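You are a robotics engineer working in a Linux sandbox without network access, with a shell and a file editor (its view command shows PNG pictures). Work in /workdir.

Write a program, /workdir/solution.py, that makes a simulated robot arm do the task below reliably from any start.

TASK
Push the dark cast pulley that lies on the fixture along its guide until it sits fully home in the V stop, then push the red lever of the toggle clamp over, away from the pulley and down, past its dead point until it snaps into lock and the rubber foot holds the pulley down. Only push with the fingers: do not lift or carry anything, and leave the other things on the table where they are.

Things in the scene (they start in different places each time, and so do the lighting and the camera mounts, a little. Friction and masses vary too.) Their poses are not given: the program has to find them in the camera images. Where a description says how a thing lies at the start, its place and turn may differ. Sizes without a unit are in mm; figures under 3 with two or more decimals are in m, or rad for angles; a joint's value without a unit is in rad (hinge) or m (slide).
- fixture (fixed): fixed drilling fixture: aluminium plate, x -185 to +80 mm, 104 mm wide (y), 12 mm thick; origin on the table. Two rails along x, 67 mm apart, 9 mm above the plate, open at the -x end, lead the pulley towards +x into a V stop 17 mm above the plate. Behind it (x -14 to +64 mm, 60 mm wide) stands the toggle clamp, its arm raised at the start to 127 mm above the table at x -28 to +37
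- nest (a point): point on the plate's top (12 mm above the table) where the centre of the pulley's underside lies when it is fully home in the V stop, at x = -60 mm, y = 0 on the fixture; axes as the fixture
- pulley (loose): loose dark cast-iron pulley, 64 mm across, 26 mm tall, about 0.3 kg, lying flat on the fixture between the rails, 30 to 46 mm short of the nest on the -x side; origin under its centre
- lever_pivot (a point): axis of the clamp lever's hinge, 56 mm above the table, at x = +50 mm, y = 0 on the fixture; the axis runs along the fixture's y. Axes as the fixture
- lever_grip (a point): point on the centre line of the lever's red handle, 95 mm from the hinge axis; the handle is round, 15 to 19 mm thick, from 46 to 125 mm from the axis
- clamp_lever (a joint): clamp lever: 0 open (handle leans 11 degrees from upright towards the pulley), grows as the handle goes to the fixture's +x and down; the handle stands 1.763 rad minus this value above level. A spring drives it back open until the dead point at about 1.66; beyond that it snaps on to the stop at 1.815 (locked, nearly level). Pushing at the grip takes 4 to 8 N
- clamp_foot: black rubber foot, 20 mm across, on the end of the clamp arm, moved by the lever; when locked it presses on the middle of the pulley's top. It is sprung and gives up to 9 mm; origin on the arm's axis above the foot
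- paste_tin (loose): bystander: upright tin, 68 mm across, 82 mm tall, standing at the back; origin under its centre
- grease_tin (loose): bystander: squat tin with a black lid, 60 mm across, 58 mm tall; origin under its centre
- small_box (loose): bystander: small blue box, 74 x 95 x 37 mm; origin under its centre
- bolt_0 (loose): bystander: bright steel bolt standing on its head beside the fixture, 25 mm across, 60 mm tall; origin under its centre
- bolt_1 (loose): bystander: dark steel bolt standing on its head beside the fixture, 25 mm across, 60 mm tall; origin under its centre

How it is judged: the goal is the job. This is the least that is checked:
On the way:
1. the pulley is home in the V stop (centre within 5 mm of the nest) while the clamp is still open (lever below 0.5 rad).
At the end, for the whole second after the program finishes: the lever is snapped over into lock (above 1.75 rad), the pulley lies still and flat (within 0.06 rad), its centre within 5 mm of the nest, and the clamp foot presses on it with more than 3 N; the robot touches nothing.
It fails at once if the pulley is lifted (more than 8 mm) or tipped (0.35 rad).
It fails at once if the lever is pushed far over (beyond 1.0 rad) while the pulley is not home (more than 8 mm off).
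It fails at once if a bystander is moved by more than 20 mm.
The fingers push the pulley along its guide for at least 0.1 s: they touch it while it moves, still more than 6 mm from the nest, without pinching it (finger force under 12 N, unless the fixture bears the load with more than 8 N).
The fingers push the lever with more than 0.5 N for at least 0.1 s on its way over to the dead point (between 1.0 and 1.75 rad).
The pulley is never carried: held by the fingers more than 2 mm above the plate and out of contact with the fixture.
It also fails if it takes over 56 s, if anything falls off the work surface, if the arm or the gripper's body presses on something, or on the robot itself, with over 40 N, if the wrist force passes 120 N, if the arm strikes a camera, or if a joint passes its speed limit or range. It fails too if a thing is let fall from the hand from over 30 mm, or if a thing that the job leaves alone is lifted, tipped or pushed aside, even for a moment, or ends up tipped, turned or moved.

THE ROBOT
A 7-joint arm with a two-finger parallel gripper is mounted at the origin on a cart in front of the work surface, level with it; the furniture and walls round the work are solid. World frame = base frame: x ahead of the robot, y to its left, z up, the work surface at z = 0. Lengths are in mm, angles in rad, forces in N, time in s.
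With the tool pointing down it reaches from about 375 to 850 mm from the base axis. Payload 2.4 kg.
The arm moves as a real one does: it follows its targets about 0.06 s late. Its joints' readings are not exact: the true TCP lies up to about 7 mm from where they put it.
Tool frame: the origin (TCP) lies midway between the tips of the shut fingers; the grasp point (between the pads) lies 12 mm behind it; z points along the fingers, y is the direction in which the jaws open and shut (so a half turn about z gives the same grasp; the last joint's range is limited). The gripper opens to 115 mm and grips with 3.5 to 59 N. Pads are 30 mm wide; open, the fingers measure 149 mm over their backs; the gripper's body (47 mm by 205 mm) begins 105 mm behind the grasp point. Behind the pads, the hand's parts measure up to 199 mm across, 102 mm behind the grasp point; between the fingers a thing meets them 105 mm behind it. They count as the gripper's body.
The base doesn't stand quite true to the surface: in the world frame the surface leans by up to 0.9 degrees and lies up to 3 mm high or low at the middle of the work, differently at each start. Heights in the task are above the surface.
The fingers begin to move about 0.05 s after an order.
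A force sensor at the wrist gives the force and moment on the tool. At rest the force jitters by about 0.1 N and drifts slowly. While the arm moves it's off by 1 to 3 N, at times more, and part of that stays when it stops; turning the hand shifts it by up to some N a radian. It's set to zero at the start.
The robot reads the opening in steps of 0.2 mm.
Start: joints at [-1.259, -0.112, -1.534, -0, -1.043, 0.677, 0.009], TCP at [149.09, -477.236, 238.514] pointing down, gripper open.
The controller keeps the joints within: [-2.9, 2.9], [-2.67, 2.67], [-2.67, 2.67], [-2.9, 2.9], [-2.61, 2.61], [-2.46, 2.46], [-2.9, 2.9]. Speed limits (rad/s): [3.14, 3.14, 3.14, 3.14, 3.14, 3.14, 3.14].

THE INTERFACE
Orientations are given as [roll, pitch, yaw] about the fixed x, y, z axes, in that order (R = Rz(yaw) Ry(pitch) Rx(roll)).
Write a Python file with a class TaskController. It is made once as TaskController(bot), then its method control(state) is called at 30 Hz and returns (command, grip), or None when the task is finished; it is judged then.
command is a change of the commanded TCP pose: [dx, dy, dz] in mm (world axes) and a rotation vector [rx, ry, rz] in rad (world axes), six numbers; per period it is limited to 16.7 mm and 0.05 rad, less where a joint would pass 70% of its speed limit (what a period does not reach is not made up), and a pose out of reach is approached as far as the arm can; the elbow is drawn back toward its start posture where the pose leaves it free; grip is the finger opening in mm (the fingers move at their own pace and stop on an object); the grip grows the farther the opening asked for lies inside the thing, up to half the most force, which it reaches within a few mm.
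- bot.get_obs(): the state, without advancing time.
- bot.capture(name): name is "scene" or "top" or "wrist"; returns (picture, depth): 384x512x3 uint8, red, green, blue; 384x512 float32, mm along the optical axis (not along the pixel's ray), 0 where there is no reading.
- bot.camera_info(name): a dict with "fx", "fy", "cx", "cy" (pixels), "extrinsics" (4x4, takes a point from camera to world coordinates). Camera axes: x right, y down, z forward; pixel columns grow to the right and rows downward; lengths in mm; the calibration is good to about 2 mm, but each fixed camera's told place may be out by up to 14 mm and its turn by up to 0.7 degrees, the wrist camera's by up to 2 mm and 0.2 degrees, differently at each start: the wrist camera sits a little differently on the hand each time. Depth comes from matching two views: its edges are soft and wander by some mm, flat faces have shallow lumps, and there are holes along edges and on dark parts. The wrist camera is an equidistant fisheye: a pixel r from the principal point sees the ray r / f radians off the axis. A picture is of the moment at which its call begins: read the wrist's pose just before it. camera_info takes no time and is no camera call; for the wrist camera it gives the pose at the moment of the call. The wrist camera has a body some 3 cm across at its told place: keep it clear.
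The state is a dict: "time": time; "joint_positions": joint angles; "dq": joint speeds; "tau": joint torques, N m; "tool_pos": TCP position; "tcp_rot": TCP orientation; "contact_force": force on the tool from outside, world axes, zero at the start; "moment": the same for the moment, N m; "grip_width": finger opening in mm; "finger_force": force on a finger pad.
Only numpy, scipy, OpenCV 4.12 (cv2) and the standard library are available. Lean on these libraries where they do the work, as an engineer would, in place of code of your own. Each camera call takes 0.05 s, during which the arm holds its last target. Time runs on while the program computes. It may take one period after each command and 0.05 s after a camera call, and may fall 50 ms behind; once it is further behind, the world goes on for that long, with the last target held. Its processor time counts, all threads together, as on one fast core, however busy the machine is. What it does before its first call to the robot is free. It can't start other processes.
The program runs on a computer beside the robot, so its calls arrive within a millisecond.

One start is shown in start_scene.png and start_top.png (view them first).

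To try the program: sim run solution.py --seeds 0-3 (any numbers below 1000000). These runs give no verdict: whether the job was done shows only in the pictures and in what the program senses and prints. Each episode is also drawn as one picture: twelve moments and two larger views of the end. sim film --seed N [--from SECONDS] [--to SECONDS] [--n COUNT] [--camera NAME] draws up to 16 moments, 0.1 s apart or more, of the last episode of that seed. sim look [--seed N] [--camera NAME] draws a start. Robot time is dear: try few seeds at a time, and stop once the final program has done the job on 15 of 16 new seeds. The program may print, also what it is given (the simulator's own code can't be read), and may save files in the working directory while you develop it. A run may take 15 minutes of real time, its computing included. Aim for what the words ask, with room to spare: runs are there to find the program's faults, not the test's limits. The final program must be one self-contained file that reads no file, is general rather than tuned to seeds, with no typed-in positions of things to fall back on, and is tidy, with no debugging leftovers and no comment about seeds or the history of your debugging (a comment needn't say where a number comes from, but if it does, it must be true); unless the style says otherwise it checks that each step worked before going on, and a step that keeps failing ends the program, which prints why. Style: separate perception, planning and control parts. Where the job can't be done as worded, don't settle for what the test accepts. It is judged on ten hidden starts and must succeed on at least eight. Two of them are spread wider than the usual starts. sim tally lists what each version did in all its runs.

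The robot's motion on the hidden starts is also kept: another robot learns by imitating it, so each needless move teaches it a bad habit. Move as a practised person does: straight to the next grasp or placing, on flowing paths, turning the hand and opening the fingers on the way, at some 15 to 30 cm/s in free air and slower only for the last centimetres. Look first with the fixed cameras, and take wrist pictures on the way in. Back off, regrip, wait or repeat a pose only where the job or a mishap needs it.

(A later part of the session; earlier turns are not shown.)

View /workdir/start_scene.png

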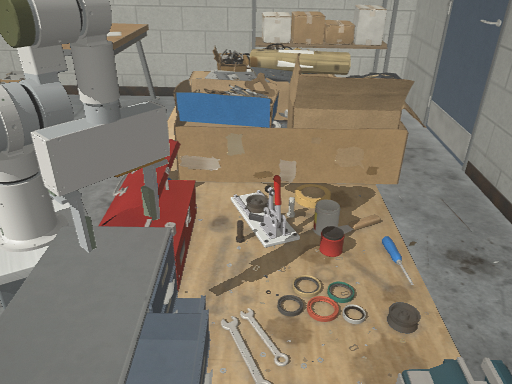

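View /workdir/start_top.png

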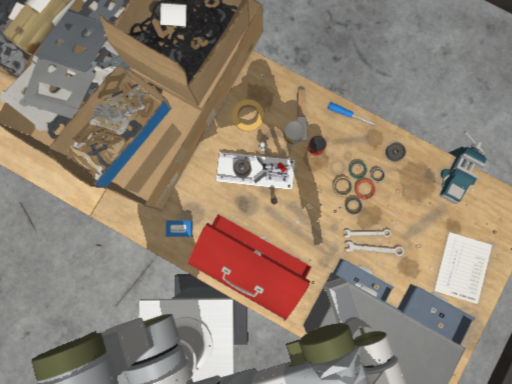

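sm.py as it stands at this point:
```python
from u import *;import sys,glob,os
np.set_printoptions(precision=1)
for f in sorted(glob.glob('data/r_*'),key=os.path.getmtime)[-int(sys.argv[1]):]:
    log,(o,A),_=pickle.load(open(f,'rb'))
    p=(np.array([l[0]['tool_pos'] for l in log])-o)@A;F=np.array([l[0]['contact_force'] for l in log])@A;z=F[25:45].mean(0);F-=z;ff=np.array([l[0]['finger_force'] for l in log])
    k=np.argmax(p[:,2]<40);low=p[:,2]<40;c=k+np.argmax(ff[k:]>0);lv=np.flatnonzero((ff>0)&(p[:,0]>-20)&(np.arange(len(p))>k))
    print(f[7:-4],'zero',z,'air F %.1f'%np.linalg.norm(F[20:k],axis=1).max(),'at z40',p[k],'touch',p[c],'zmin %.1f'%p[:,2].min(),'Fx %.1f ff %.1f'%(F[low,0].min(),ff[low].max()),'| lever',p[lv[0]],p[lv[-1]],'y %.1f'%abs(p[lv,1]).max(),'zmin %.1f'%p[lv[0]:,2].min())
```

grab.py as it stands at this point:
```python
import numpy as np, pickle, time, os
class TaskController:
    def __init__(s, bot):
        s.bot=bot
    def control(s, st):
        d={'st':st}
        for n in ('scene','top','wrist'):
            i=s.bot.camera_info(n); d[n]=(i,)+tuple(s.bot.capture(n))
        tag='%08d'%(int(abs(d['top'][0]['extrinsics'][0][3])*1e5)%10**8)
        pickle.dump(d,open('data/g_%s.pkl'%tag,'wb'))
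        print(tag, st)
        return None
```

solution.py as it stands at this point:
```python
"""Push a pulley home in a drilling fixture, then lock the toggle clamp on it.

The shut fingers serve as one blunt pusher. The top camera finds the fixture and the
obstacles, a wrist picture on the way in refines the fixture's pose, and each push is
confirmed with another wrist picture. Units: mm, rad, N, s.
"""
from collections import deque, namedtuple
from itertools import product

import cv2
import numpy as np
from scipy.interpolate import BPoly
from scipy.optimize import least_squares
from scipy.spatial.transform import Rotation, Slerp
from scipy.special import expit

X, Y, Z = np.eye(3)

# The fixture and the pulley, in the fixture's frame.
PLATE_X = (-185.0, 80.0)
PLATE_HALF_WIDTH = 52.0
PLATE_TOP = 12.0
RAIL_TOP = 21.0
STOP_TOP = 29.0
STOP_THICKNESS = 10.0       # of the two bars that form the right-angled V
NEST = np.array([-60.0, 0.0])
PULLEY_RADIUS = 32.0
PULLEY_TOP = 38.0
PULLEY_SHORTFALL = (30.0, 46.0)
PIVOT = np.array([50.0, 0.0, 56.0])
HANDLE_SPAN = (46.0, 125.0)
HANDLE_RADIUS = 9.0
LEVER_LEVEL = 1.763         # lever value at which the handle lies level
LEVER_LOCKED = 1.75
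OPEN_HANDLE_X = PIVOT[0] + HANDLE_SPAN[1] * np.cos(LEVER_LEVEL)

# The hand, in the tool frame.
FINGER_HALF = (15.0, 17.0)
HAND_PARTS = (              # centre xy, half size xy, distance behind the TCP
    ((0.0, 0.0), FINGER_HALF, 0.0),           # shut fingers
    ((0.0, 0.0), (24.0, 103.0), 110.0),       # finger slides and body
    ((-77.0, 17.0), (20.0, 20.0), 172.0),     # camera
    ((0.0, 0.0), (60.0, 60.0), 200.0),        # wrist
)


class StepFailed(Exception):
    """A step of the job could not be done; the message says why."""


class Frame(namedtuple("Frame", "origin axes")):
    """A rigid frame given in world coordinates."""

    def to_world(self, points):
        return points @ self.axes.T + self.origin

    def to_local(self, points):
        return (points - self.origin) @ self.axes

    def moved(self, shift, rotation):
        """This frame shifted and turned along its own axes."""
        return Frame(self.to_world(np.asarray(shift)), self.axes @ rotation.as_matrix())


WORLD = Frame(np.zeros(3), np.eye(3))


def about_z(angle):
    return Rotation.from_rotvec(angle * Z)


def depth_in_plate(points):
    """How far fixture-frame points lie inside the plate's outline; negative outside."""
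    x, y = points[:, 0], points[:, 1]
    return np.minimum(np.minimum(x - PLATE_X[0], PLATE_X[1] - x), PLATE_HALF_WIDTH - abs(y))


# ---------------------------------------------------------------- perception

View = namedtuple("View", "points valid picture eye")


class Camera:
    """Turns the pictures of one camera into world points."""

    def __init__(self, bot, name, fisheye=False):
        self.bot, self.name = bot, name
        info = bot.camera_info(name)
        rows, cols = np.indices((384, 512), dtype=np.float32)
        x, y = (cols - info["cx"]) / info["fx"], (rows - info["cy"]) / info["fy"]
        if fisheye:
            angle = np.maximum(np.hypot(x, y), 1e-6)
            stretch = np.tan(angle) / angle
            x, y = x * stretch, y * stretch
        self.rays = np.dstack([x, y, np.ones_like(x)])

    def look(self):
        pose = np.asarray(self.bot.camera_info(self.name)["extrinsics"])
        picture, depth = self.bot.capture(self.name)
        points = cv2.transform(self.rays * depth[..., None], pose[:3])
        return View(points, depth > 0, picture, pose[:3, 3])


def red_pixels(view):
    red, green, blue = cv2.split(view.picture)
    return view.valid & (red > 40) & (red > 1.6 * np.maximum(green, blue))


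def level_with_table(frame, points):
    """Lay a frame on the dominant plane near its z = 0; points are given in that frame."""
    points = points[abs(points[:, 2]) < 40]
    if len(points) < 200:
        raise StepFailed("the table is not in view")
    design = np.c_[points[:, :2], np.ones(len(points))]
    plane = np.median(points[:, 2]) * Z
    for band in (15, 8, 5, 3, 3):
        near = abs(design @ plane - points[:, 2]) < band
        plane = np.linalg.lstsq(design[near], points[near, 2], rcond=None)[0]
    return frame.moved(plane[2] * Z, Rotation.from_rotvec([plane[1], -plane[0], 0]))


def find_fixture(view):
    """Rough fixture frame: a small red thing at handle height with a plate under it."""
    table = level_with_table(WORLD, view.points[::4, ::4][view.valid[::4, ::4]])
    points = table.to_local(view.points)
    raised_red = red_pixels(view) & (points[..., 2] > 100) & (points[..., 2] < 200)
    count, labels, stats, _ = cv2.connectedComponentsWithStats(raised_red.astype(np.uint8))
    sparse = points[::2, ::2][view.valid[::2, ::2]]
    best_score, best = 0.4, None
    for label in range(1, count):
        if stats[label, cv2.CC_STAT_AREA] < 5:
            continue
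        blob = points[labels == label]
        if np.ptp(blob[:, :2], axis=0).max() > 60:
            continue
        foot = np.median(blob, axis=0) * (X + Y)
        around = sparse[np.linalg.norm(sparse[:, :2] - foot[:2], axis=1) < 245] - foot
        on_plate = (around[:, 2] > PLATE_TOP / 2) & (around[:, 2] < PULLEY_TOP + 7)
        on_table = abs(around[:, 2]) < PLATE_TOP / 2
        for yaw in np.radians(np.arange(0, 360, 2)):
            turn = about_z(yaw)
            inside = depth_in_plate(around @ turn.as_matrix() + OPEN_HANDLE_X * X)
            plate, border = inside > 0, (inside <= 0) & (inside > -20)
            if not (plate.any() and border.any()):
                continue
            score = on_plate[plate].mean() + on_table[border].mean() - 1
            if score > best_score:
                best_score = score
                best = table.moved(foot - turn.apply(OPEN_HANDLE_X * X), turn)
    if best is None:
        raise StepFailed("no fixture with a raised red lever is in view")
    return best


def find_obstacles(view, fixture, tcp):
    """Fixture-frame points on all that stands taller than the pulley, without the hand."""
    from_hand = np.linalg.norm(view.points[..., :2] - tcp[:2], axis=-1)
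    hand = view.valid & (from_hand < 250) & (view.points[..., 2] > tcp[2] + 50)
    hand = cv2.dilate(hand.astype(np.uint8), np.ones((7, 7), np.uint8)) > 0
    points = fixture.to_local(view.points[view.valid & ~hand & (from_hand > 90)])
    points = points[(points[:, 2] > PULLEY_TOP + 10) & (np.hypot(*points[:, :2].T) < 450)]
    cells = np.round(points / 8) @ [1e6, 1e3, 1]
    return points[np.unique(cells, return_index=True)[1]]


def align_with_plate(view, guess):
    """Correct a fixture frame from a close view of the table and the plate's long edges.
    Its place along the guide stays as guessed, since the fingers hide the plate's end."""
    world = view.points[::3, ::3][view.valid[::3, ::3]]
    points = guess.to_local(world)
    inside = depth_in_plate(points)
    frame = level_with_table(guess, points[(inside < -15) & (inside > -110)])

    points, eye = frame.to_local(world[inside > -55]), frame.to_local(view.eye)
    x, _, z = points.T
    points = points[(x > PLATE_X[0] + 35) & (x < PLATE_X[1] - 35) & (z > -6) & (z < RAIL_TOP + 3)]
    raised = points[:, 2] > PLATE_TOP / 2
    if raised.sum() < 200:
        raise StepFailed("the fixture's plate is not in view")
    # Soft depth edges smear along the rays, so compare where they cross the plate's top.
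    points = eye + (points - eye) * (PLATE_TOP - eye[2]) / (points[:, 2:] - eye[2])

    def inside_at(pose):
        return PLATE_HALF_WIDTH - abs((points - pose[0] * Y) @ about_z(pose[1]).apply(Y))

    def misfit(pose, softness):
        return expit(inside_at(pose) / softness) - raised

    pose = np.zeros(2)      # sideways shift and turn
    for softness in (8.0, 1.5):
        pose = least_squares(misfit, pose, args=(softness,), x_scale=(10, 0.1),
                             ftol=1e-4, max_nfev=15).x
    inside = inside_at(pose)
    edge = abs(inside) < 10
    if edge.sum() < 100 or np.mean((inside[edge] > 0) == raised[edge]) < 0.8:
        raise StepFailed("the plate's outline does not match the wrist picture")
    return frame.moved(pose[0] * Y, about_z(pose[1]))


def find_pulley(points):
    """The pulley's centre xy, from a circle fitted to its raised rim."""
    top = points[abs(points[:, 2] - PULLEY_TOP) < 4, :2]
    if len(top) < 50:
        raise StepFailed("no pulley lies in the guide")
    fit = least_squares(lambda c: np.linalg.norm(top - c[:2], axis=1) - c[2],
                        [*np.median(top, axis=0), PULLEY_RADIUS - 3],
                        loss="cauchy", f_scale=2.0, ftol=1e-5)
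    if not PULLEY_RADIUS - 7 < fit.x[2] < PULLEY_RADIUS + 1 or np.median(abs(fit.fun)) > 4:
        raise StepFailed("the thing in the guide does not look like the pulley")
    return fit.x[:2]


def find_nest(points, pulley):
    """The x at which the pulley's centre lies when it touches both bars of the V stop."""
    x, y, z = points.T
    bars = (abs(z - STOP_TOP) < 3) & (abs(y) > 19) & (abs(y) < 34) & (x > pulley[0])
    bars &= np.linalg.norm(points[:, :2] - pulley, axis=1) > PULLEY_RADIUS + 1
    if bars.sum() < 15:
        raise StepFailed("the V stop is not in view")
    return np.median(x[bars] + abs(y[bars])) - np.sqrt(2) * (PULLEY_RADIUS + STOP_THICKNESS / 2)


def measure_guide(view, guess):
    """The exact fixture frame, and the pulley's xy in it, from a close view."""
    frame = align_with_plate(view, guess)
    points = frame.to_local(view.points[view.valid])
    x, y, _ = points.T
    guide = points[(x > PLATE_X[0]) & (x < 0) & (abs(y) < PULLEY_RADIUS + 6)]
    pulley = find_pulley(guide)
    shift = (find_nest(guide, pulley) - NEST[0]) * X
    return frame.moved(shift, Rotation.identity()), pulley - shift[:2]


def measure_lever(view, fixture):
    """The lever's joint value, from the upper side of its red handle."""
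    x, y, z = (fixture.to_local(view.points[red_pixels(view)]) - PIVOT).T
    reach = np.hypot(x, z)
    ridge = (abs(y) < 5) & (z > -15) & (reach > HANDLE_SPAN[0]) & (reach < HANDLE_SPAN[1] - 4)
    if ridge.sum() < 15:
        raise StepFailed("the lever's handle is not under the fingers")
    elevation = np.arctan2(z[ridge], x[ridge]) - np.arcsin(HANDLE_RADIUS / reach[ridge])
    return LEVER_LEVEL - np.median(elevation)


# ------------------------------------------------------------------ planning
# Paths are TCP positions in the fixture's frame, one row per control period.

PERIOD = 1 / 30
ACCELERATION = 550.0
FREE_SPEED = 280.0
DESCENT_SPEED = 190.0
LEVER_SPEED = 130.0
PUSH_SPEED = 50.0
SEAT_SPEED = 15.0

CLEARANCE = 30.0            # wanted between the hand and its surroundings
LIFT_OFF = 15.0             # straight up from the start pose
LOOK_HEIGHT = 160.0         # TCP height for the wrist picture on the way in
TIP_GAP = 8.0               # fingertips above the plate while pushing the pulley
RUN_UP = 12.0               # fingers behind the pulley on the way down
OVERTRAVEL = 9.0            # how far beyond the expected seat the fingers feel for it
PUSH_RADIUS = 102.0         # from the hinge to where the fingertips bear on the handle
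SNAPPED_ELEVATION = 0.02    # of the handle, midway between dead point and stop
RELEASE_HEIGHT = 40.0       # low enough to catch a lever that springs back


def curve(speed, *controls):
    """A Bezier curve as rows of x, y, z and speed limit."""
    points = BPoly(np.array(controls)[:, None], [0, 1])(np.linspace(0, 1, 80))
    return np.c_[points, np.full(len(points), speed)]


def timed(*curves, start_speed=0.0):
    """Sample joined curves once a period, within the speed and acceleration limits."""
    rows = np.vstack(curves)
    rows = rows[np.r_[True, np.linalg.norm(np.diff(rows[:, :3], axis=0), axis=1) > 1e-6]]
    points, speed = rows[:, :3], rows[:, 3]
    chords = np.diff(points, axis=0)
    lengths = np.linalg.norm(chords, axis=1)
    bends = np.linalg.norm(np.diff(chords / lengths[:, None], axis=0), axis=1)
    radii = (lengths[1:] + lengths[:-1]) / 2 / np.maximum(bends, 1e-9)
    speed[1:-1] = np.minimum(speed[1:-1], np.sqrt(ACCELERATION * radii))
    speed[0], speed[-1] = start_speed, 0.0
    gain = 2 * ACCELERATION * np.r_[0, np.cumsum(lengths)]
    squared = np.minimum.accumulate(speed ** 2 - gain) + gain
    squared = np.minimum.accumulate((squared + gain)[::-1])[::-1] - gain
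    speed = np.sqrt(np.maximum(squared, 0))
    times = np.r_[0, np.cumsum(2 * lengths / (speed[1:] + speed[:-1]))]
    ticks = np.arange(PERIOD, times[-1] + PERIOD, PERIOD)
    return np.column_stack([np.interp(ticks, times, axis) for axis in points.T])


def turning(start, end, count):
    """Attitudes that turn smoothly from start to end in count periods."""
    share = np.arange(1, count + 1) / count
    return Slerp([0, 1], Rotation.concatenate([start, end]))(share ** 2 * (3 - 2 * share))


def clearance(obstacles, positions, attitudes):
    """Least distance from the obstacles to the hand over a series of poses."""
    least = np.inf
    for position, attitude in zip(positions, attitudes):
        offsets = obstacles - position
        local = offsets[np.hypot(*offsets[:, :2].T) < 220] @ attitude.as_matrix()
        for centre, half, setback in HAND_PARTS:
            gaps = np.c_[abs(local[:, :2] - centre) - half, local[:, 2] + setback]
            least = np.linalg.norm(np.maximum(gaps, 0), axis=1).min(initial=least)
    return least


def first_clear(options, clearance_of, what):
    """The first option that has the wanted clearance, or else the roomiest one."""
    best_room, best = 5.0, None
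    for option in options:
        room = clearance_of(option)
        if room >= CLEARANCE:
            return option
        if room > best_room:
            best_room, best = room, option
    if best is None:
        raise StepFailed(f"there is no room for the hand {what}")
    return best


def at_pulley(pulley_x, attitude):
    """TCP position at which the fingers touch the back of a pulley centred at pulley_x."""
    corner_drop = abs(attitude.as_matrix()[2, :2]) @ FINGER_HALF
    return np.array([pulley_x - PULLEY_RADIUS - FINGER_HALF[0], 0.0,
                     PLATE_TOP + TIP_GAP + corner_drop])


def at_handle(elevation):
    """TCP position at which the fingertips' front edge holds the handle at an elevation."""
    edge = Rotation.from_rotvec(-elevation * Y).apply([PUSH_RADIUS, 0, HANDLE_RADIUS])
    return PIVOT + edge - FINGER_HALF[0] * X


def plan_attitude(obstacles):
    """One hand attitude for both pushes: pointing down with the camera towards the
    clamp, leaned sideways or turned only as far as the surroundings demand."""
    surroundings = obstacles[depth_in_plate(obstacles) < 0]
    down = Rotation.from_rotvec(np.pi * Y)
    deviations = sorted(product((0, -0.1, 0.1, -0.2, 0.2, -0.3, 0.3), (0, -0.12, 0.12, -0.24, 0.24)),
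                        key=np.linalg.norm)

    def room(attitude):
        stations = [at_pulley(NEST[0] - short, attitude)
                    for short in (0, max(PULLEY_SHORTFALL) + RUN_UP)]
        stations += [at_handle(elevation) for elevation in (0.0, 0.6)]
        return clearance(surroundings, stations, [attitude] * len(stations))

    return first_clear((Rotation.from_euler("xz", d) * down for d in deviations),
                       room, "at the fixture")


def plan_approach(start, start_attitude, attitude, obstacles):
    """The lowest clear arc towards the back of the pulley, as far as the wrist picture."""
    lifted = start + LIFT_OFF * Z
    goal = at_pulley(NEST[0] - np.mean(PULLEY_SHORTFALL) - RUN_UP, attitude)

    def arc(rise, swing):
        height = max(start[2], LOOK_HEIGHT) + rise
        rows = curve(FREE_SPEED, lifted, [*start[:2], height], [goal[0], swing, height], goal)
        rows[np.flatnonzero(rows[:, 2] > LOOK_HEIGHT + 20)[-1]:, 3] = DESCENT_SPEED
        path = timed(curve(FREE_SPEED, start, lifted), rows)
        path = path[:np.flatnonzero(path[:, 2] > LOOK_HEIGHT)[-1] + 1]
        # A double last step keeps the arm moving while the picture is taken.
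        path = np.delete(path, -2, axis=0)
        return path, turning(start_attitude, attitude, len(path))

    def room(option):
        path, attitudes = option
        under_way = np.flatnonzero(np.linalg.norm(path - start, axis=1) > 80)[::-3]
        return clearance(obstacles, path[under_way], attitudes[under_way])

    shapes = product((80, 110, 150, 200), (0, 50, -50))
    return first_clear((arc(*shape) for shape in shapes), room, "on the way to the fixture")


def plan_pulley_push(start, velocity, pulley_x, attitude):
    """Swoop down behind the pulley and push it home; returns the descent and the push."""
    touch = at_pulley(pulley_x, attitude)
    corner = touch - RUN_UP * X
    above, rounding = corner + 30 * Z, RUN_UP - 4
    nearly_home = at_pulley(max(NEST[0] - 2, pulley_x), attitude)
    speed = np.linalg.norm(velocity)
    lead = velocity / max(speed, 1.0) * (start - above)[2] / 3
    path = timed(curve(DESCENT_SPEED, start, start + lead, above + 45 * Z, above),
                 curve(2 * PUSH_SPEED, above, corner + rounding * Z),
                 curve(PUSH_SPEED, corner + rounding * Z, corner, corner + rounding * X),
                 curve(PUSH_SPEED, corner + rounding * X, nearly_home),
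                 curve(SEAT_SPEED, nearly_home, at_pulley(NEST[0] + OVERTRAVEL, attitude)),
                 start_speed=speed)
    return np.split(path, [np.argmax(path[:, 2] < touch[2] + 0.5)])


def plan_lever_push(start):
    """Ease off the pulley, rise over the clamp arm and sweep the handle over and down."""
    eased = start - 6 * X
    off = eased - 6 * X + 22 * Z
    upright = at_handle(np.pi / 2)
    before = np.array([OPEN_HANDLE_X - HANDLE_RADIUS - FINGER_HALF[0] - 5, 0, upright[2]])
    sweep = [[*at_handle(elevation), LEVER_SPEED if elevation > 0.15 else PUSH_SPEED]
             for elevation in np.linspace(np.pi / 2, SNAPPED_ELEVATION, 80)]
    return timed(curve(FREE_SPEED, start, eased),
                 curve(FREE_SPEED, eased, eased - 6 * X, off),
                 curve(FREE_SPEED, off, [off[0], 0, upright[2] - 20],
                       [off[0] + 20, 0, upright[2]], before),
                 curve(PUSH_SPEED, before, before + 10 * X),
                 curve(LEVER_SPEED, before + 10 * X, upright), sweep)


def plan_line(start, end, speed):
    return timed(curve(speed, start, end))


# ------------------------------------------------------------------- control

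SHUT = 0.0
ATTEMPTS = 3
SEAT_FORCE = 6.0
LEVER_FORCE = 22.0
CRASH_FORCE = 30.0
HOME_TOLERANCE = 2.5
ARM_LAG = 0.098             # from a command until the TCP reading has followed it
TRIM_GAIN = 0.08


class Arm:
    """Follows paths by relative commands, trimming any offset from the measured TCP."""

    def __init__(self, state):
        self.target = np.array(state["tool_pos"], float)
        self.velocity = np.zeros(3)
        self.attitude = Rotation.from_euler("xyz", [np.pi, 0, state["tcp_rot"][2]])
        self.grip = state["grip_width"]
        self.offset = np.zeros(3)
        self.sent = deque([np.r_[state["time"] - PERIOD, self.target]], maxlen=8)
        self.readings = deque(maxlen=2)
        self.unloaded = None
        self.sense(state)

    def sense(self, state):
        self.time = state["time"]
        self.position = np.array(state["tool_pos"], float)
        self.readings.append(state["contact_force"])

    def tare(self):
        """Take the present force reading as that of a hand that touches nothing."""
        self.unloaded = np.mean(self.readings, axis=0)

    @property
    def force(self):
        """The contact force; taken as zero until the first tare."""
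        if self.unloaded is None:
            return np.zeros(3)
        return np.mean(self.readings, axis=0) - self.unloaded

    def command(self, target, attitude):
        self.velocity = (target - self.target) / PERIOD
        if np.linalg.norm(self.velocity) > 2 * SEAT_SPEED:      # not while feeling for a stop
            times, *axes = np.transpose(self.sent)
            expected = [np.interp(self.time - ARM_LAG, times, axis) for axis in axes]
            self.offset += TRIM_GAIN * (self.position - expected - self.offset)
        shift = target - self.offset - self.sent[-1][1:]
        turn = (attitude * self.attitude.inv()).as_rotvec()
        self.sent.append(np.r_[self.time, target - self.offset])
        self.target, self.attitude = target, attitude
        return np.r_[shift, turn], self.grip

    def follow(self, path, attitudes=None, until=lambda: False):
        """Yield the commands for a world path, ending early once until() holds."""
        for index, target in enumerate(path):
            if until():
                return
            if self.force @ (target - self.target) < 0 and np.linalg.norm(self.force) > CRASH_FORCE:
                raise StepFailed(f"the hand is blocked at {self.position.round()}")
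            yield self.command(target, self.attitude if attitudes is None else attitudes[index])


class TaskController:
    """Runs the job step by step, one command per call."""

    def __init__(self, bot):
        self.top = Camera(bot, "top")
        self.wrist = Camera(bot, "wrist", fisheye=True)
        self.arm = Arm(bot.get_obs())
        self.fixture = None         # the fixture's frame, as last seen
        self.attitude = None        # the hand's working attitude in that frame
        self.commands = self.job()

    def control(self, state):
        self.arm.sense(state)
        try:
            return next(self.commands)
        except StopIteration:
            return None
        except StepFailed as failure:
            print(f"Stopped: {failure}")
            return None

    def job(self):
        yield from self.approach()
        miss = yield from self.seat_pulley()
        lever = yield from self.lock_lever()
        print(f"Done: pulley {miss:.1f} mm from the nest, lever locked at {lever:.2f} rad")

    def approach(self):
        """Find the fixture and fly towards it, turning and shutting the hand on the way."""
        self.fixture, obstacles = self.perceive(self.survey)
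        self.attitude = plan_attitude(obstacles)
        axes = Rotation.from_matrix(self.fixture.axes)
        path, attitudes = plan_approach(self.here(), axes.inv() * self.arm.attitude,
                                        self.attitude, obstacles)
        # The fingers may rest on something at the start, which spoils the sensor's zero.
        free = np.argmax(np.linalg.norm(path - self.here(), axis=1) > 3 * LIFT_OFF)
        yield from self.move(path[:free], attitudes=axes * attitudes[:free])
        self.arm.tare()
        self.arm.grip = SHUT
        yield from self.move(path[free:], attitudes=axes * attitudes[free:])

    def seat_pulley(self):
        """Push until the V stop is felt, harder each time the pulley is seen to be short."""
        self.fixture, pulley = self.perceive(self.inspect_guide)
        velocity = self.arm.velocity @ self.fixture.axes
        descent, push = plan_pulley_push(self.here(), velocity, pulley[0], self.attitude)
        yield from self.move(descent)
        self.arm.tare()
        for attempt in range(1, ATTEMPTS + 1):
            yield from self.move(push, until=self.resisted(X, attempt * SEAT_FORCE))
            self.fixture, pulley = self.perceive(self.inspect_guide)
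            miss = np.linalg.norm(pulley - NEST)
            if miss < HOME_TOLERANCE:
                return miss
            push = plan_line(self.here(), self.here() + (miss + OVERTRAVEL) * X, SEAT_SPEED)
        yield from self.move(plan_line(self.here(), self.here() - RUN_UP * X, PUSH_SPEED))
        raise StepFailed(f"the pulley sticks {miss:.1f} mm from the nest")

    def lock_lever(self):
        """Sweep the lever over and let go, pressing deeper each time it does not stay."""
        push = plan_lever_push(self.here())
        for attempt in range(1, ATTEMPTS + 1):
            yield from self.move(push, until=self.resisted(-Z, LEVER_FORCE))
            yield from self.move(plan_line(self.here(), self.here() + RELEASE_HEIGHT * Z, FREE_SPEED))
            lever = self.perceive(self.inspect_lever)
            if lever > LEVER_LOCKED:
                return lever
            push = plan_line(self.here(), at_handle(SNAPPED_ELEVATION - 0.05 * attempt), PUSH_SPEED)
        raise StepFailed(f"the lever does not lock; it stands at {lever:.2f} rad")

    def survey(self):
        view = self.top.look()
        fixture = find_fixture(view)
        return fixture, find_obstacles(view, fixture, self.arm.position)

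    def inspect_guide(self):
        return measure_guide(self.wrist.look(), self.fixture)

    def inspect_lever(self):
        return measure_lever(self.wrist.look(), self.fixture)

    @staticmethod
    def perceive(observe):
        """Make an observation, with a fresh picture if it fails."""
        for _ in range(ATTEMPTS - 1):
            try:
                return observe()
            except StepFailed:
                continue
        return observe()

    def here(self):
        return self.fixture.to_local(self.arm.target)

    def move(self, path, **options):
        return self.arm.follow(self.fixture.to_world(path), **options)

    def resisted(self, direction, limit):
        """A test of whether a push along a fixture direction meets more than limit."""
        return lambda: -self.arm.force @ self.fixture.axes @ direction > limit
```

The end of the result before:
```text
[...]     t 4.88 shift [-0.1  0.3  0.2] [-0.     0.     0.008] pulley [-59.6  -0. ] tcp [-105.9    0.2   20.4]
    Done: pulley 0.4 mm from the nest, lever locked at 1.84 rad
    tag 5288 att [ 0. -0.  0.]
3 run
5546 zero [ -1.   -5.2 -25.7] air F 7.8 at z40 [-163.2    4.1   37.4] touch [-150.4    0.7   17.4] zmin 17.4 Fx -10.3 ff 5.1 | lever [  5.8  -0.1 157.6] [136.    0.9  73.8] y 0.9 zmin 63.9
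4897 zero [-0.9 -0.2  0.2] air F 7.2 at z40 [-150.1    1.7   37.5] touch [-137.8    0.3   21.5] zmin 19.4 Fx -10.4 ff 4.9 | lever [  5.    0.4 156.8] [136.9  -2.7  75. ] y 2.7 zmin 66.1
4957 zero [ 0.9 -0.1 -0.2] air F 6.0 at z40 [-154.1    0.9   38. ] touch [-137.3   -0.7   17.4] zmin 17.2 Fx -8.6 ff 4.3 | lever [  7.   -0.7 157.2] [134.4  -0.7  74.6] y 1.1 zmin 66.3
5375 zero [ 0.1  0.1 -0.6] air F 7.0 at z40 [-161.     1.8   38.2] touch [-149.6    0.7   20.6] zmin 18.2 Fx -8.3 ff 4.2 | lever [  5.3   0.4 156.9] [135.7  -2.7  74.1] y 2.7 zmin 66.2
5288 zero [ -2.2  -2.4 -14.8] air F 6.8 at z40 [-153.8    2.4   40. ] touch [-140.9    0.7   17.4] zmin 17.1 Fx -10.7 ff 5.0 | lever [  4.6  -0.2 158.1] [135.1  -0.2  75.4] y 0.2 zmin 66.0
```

```bash
cd /workdir; sed -i 's/^TIP_GAP = 8.0 /TIP_GAP = 10.0/' solution.py
(cat solution.py devtail.py; echo 'def plan_attitude(o): return Rotation.from_euler("xz",(-.3,-.24))*Rotation.from_rotvec(np.pi*Y)') > devA.py
(cat solution.py devtail.py; cat <<'E'
_p,_l=plan_pulley_push,plan_lever_push
def plan_pulley_push(*a):
    d,p=_p(*a);return d,p[p[:,0]<-110]
def plan_lever_push(s):
    p=_l(s);return p[(p[:,0]<60)|(p[:,2]>88)]
E
) > devB.py; sim run devA.py --seeds 8; sim run devB.py --seeds 16; python3 sm.py 2; cp $(ls -t pics/film_*_8.png|head -1) pics/a.png
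```

View /workdir/pics/a.png

```text
seed 8: ran (10.1 s, 0.08 s of it while the program computed)
  peaks (forces smoothed over 0.04 s; joint_speed as a share of its limit): {'wrist_N': 11.37, 'joint_speed': 0.36}
  printed:
    room on the way to the fixture 45
    t 2.33 shift [-11.2  -4.9 -12.9] [-0.009 -0.002  0.007] pulley [-91.8  -0.1] tcp [-93.  -36.3 185.7]
    t 4.62 shift [-0.5  0.5  0.8] [-0.    -0.    -0.001] pulley [-59.9   0.2] tcp [-106.8    2.2   27.2]
    Done: pulley 0.2 mm from the nest, lever locked at 1.84 rad
    tag 4898 att [-0.3  -0.   -0.24]
seed 8 drawn, picture: /workdir/pics/film_26_8.png
1 run
seed 16: ran (12.25 s)
  peaks (forces smoothed over 0.04 s; joint_speed as a share of its limit): {'wrist_N': 16.74, 'joint_speed': 0.35}
  printed:
    room at the fixture 51
    room on the way to the fixture 50
    t 2.32 shift [-21.   -0.8  -4.7] [-0.012  0.004  0.017] pulley [-95.4  -0.2] tcp [-74.8 -29.9 174.5]
    t 4.33 shift [-1.   0.2  0.8] [ 0.    -0.    -0.002] pulley [-67.5   0.7] tcp [-112.3   -0.3   22.1]
    t 5.12 shift [-0.1 -0.1 -0.1] [-0.  0. -0.] pulley [-59.4   0.2] tcp [-104.    -0.6   22.1]
    Done: pulley 0.7 mm from the nest, lever locked at 1.84 rad
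    tag 4948 att [ 0. -0.  0.]
seed 16 drawn, picture: /workdir/pics/film_27_16.png
1 run
4898 zero [-1.1 -0.5  0.2] air F 6.0 at z40 [-150.2   -0.2   37. ] touch [-139.7   -1.4   26.2] zmin 25.3 Fx -9.6 ff 4.9 | lever [  3.9   0.5 156.9] [138.3  -0.9  79. ] y 1.0 zmin 66.6
4948 zero [ 0.6 -0.5  0.1] air F 7.2 at z40 [-153.3    0.2   39.7] touch [-139.5   -0.8   19.4] zmin 19.4 Fx -14.6 ff 7.2 | lever [  6.2  -0.  158.3] [132.9  -2.5  73.5] y 2.8 zmin 59.2
```

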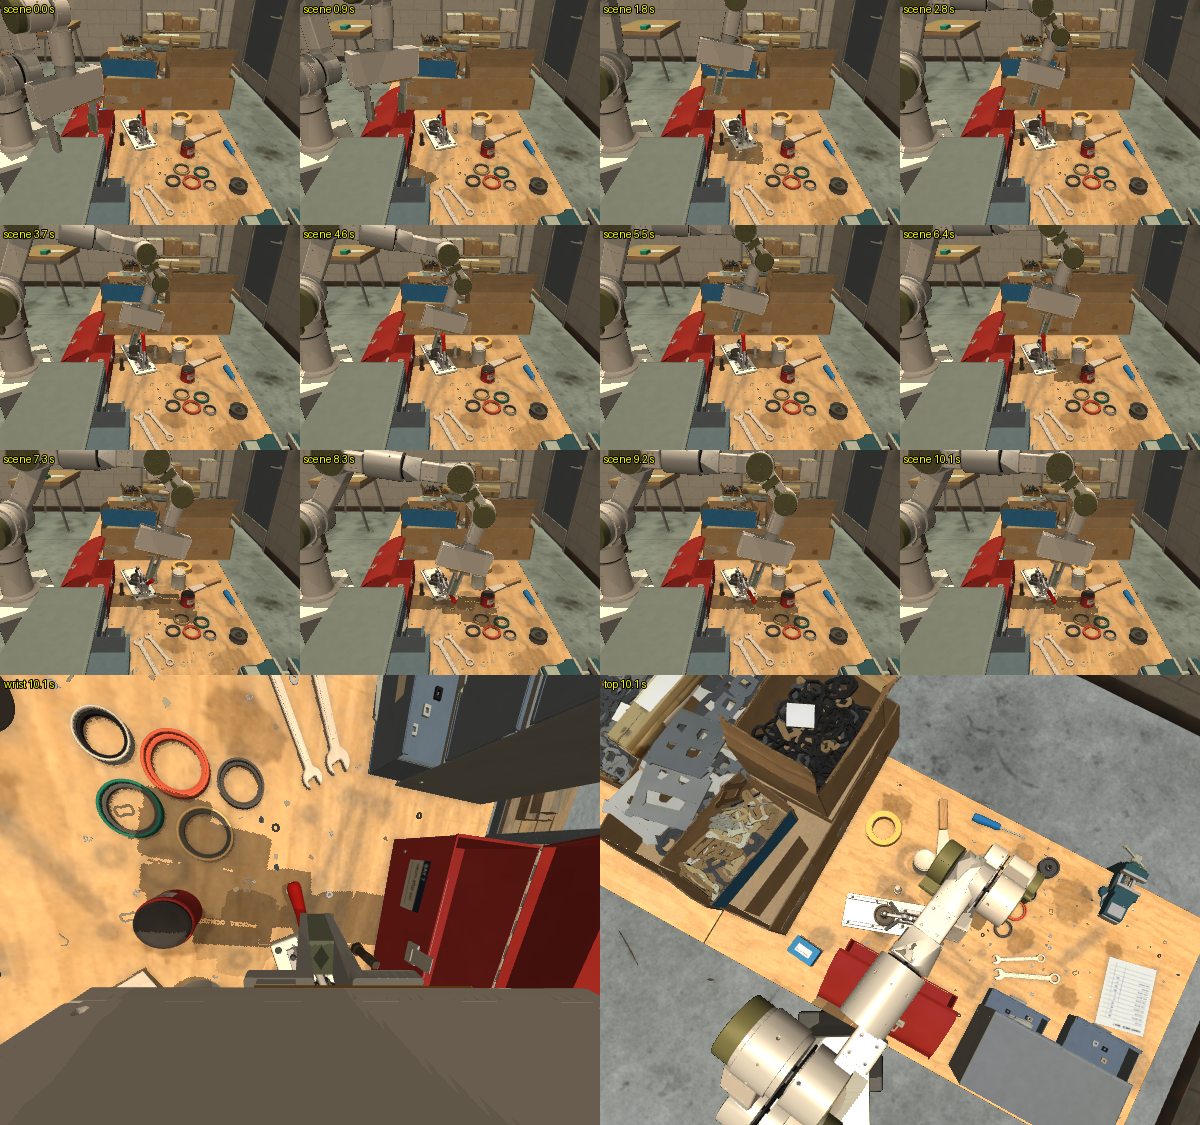

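```bash
cd /workdir; python3 - <<'E'
s=open('solution.py').read()
for a,b in [('''    """The first option that has the wanted clearance, or else the roomiest one."""
    best_room, best = 5.0, None''','''    """The first option that has the wanted clearance, or else the roomiest one;
    a later option must be clearly better to displace an earlier one."""
    best_room, best = 0.0, None'''),("if room > best_room:","if room > best_room + 4:"),
('''    deviations = sorted(product((0, -0.1, 0.1, -0.2, 0.2, -0.3, 0.3), (0, -0.12, 0.12, -0.24, 0.24)),
                        key=np.linalg.norm)''','''    leans, turns = (0, -0.1, 0.1, -0.2, 0.2, -0.3, 0.3), (0, -0.12, 0.12, -0.24, 0.24)
    deviations = sorted(product(leans, turns), key=np.linalg.norm)''')]:
    assert s.count(a)==1;s=s.replace(a,b)
open('solution.py','w').write(s)
E
sed -n '/^class TaskController/,$p' solution.py; sim run solution.py --seeds 500-507
```

```text
class TaskController:
    """Runs the job step by step, one command per call."""

    def __init__(self, bot):
        self.top = Camera(bot, "top")
        self.wrist = Camera(bot, "wrist", fisheye=True)
        self.arm = Arm(bot.get_obs())
        self.fixture = None         # the fixture's frame, as last seen
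        self.attitude = None        # the hand's working attitude in that frame
        self.commands = self.job()

    def control(self, state):
        self.arm.sense(state)
        try:
            return next(self.commands)
        except StopIteration:
            return None
        except StepFailed as failure:
            print(f"Stopped: {failure}")
            return None

    def job(self):
        yield from self.approach()
        miss = yield from self.seat_pulley()
        lever = yield from self.lock_lever()
        print(f"Done: pulley {miss:.1f} mm from the nest, lever locked at {lever:.2f} rad")

    def approach(self):
        """Find the fixture and fly towards it, turning and shutting the hand on the way."""
        self.fixture, obstacles = self.perceive(self.survey)
        self.attitude = plan_attitude(obstacles)
        axes = Rotation.from_matrix(self.fixture.axes)
        path, attitudes = plan_approach(self.here(), axes.inv() * self.arm.attitude,
                                        self.attitude, obstacles)
        # The fingers may rest on something at the start, which spoils the sensor's zero.
        free = np.argmax(np.linalg.norm(path - self.here(), axis=1) > 3 * LIFT_OFF)
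        yield from self.move(path[:free], attitudes=axes * attitudes[:free])
        self.arm.tare()
        self.arm.grip = SHUT
        yield from self.move(path[free:], attitudes=axes * attitudes[free:])

    def seat_pulley(self):
        """Push until the V stop is felt, harder each time the pulley is seen to be short."""
        self.fixture, pulley = self.perceive(self.inspect_guide)
        velocity = self.arm.velocity @ self.fixture.axes
        descent, push = plan_pulley_push(self.here(), velocity, pulley[0], self.attitude)
        yield from self.move(descent)
        self.arm.tare()
        for attempt in range(1, ATTEMPTS + 1):
            yield from self.move(push, until=self.resisted(X, attempt * SEAT_FORCE))
            self.fixture, pulley = self.perceive(self.inspect_guide)
            miss = np.linalg.norm(pulley - NEST)
            if miss < HOME_TOLERANCE:
                return miss
            push = plan_line(self.here(), self.here() + (miss + OVERTRAVEL) * X, SEAT_SPEED)
        yield from self.move(plan_line(self.here(), self.here() - RUN_UP * X, PUSH_SPEED))
        raise StepFailed(f"the pulley sticks {miss:.1f} mm from the nest")

    def lock_lever(self):
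        """Sweep the lever over and let go, pressing deeper each time it does not stay."""
        push = plan_lever_push(self.here())
        for attempt in range(1, ATTEMPTS + 1):
            yield from self.move(push, until=self.resisted(-Z, LEVER_FORCE))
            yield from self.move(plan_line(self.here(), self.here() + RELEASE_HEIGHT * Z, FREE_SPEED))
            lever = self.perceive(self.inspect_lever)
            if lever > LEVER_LOCKED:
                return lever
            push = plan_line(self.here(), at_handle(SNAPPED_ELEVATION - 0.05 * attempt), PUSH_SPEED)
        raise StepFailed(f"the lever does not lock; it stands at {lever:.2f} rad")

    def survey(self):
        view = self.top.look()
        fixture = find_fixture(view)
        return fixture, find_obstacles(view, fixture, self.arm.position)

    def inspect_guide(self):
        return measure_guide(self.wrist.look(), self.fixture)

    def inspect_lever(self):
        return measure_lever(self.wrist.look(), self.fixture)

    @staticmethod
    def perceive(observe):
        """Make an observation, with a fresh picture if it fails."""
        for _ in range(ATTEMPTS - 1):
            try:
                return observe()
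            except StepFailed:
                continue
        return observe()

    def here(self):
        return self.fixture.to_local(self.arm.target)

    def move(self, path, **options):
        return self.arm.follow(self.fixture.to_world(path), **options)

    def resisted(self, direction, limit):
        """A test of whether a push along a fixture direction meets more than limit."""
        return lambda: -self.arm.force @ self.fixture.axes @ direction > limit
seed 500: ran (10.45 s, 0.08 s of it while the program computed)
  peaks (forces smoothed over 0.04 s; joint_speed as a share of its limit): {'wrist_N': 8.47, 'joint_speed': 0.32}
  printed:
    Done: pulley 0.3 mm from the nest, lever locked at 1.84 rad
seed 501: ran (9.95 s, 0.08 s of it while the program computed)
  peaks (forces smoothed over 0.04 s; joint_speed as a share of its limit): {'wrist_N': 9.66, 'joint_speed': 0.32}
  printed:
    Done: pulley 0.6 mm from the nest, lever locked at 1.83 rad
seed 502: ran (9.86 s, 0.12 s of it while the program computed)
  peaks (forces smoothed over 0.04 s; joint_speed as a share of its limit): {'wrist_N': 9.67, 'joint_speed': 0.34}
  printed:
    Done: pulley 0.6 mm from the nest, lever locked at 1.83 rad
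seed 503: ran (10.18 s, 0.08 s of it while the program computed)
  peaks (forces smoothed over 0.04 s; joint_speed as a share of its limit): {'wrist_N': 9.16, 'joint_speed': 0.32}
  printed:
    Done: pulley 0.6 mm from the nest, lever locked at 1.84 rad
seed 504: ran (9.93 s)
  peaks (forces smoothed over 0.04 s; joint_speed as a share of its limit): {'wrist_N': 8.81, 'joint_speed': 0.3}
  printed:
    Done: pulley 0.9 mm from the nest, lever locked at 1.84 rad
seed 505: ran (10.17 s, 0.07 s of it while the program computed)
  peaks (forces smoothed over 0.04 s; joint_speed as a share of its limit): {'wrist_N': 9.14, 'joint_speed': 0.27}
  printed:
    Done: pulley 0.5 mm from the nest, lever locked at 1.83 rad
seed 506: ran (10.22 s, 0.08 s of it while the program computed)
  peaks (forces smoothed over 0.04 s; joint_speed as a share of its limit): {'wrist_N': 28.56, 'joint_speed': 0.34}
  printed:
    Done: pulley 0.8 mm from the nest, lever locked at 1.84 rad
seed 507: ran (10.2 s)
  peaks (forces smoothed over 0.04 s; joint_speed as a share of its limit): {'wrist_N': 9.29, 'joint_speed': 0.34}
  printed:
    Done: pulley 1.1 mm from the nest, lever locked at 1.83 rad
seed 500 drawn, picture: /workdir/pics/film_35_500.png
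seed 501 drawn, picture: /workdir/pics/film_35_501.png
seed 502 drawn, picture: /workdir/pics/film_35_502.png
seed 503 drawn, picture: /workdir/pics/film_35_503.png
seed 504 drawn, picture: /workdir/pics/film_35_504.png
seed 505 drawn, picture: /workdir/pics/film_35_505.png
seed 506 drawn, picture: /workdir/pics/film_35_506.png
seed 507 drawn, picture: /workdir/pics/film_35_507.png
8 run
```

```bash
cd /workdir; sim run solution.py --seeds 508-515 | grep -v drawn; python3 - <<'E'
import cv2,glob,numpy as np
T=[]
for s in range(500,516):
    I=cv2.imread(glob.glob(f'pics/film_*_{s}.png')[0])
    top=cv2.resize(I[790:980,800:1056],(512,380),interpolation=2)
    a=cv2.resize(I[85:175,110:230],(256,192),interpolation=2);b=cv2.resize(I[535:625,1010:1130],(256,192),interpolation=2)
    T.append(cv2.putText(np.vstack([top[40:340],np.hstack([a,b])]),str(s),(4,22),0,.8,(255,255,255),2))
cv2.imwrite('pics/a.png',np.vstack([np.hstack(T[k:k+4]) for k in range(0,16,4)]))
E
```

View /workdir/pics/a.png

```text
seed 508: ran (10.48 s, 0.08 s of it while the program computed)
  peaks (forces smoothed over 0.04 s; joint_speed as a share of its limit): {'wrist_N': 9.32, 'joint_speed': 0.3}
  printed:
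    Done: pulley 0.9 mm from the nest, lever locked at 1.83 rad
seed 509: ran (9.8 s)
  peaks (forces smoothed over 0.04 s; joint_speed as a share of its limit): {'wrist_N': 8.7, 'joint_speed': 0.31}
  printed:
    Done: pulley 0.5 mm from the nest, lever locked at 1.84 rad
seed 510: ran (10.23 s)
  peaks (forces smoothed over 0.04 s; joint_speed as a share of its limit): {'wrist_N': 9.74, 'joint_speed': 0.34}
  printed:
    Done: pulley 0.7 mm from the nest, lever locked at 1.84 rad
seed 511: ran (9.99 s, 0.09 s of it while the program computed)
  peaks (forces smoothed over 0.04 s; joint_speed as a share of its limit): {'wrist_N': 10.14, 'joint_speed': 0.3}
  printed:
    Done: pulley 0.6 mm from the nest, lever locked at 1.84 rad
seed 512: ran (10.05 s, 0.08 s of it while the program computed)
  peaks (forces smoothed over 0.04 s; joint_speed as a share of its limit): {'wrist_N': 9.34, 'joint_speed': 0.37}
  printed:
    Done: pulley 0.4 mm from the nest, lever locked at 1.83 rad
seed 513: ran (10.52 s, 0.12 s of it while the program computed)
  peaks (forces smoothed over 0.04 s; joint_speed as a share of its limit): {'wrist_N': 8.51, 'joint_speed': 0.32}
  printed:
    Done: pulley 0.7 mm from the nest, lever locked at 1.84 rad
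seed 514: ran (9.98 s, 0.08 s of it while the program computed)
  peaks (forces smoothed over 0.04 s; joint_speed as a share of its limit): {'wrist_N': 9.32, 'joint_speed': 0.34}
  printed:
    Done: pulley 0.4 mm from the nest, lever locked at 1.84 rad
seed 515: ran (9.96 s, 0.09 s of it while the program computed)
  peaks (forces smoothed over 0.04 s; joint_speed as a share of its limit): {'wrist_N': 9.51, 'joint_speed': 0.27}
  printed:
    Done: pulley 0.3 mm from the nest, lever locked at 1.84 rad
8 run
```

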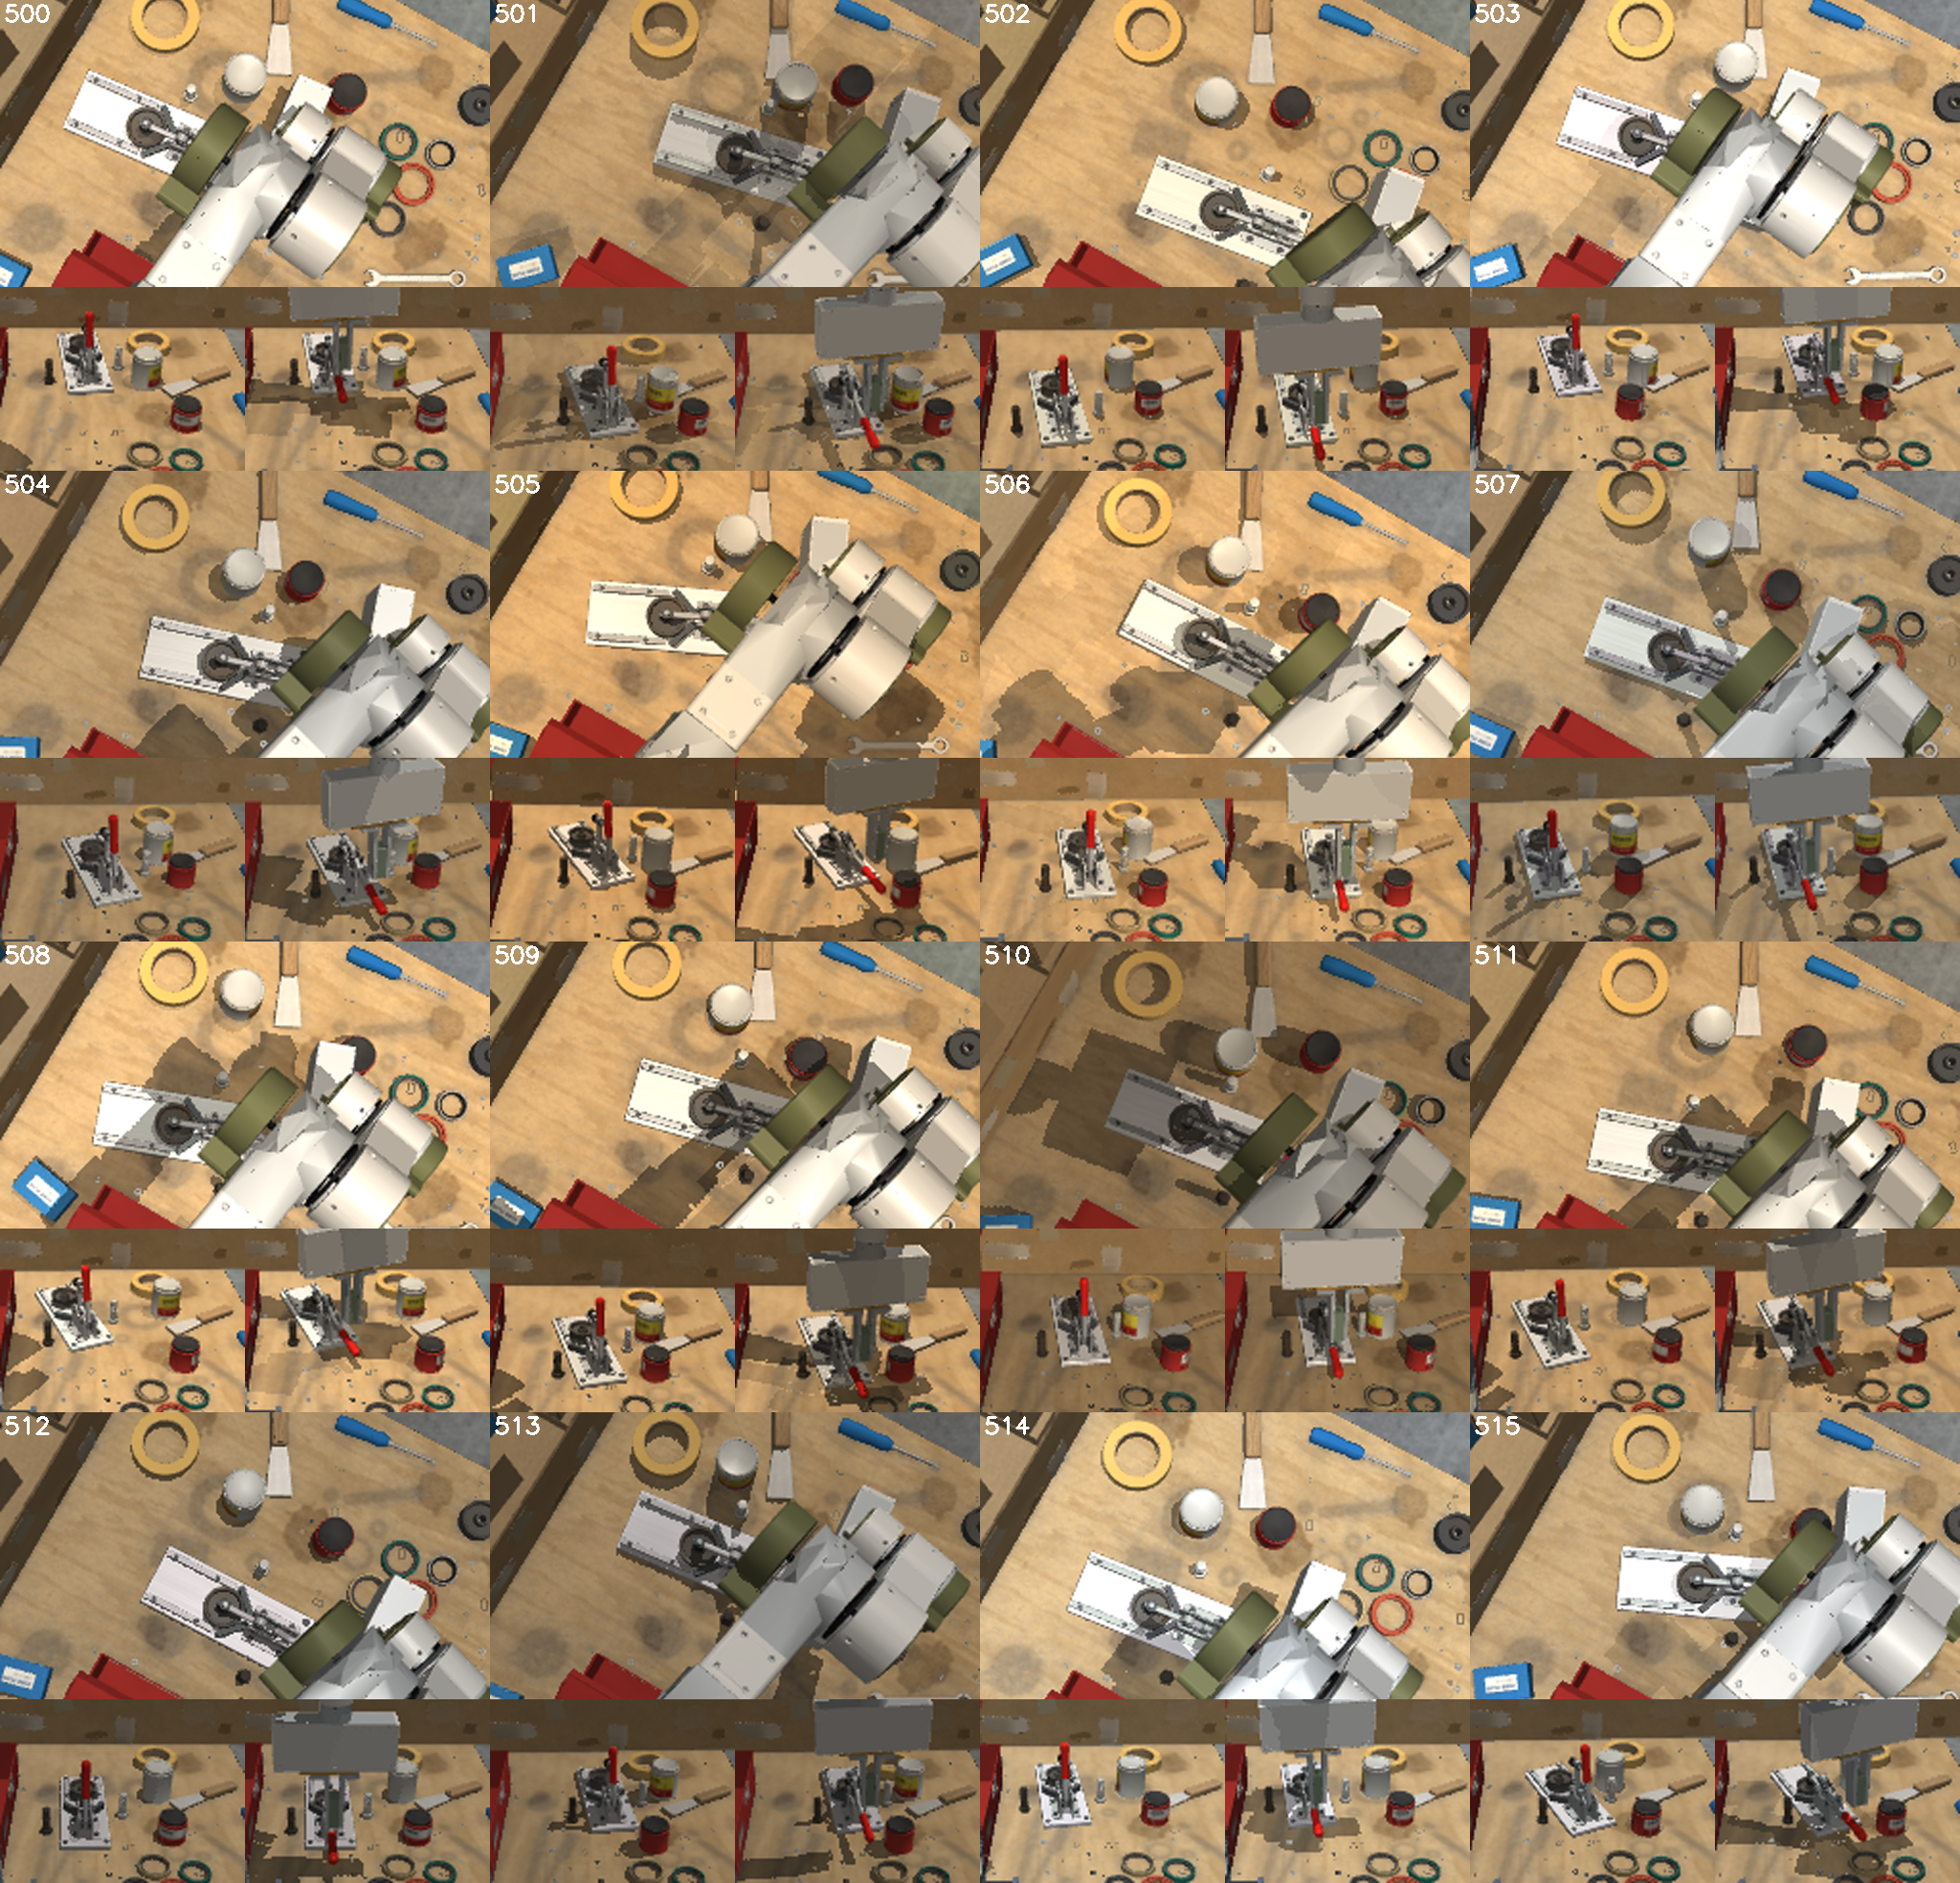

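```bash
cd /workdir; sim run grab.py --seeds 506 | grep -o "'finger_force': [0-9.]*"; sim tally; mkdir -p dev; mv dev.py devA.py devB.py devtail.py ed.py ex.py grab.py lg.py perc0.py sm.py u.py v.py data dev/; grep -nE "seed|pickle|open\(" solution.py; ls
```

```text
'finger_force': 12.87645652215815
version 1, grab.py: 14 runs, on seeds 0-8,11,16,25,39,506; peak wrist force 4 N, highest fall 0 mm, largest shift of a thing to be left alone 0 mm
version 2, ex.py: 2 runs, on seeds 1-2; peak wrist force 2 N, highest fall 0 mm, largest shift of a thing to be left alone 0 mm
version 3, dev.py: 1 runs, on seeds 2; peak wrist force 8 N, highest fall 0 mm, largest shift of a thing to be left alone 0 mm
version 4, dev.py: 4 runs, on seeds 6,8,11,25; peak wrist force 29 N, highest fall 0 mm, largest shift of a thing to be left alone 0 mm
version 5, dev.py: 5 runs, on seeds 2-4,8,25; peak wrist force 29 N, highest fall 0 mm, largest shift of a thing to be left alone 0 mm
version 6, devA.py: 1 runs, on seeds 8; peak wrist force 11 N, highest fall 0 mm, largest shift of a thing to be left alone 0 mm
version 7, devB.py: 1 runs, on seeds 16; peak wrist force 17 N, highest fall 0 mm, largest shift of a thing to be left alone 0 mm
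version 8, solution.py as it stands: 16 runs, on seeds 500-515; peak wrist force 29 N, highest fall 0 mm, largest shift of a thing to be left alone 0 mm
dev
pics
solution.py
start_scene.png
start_top.png
```

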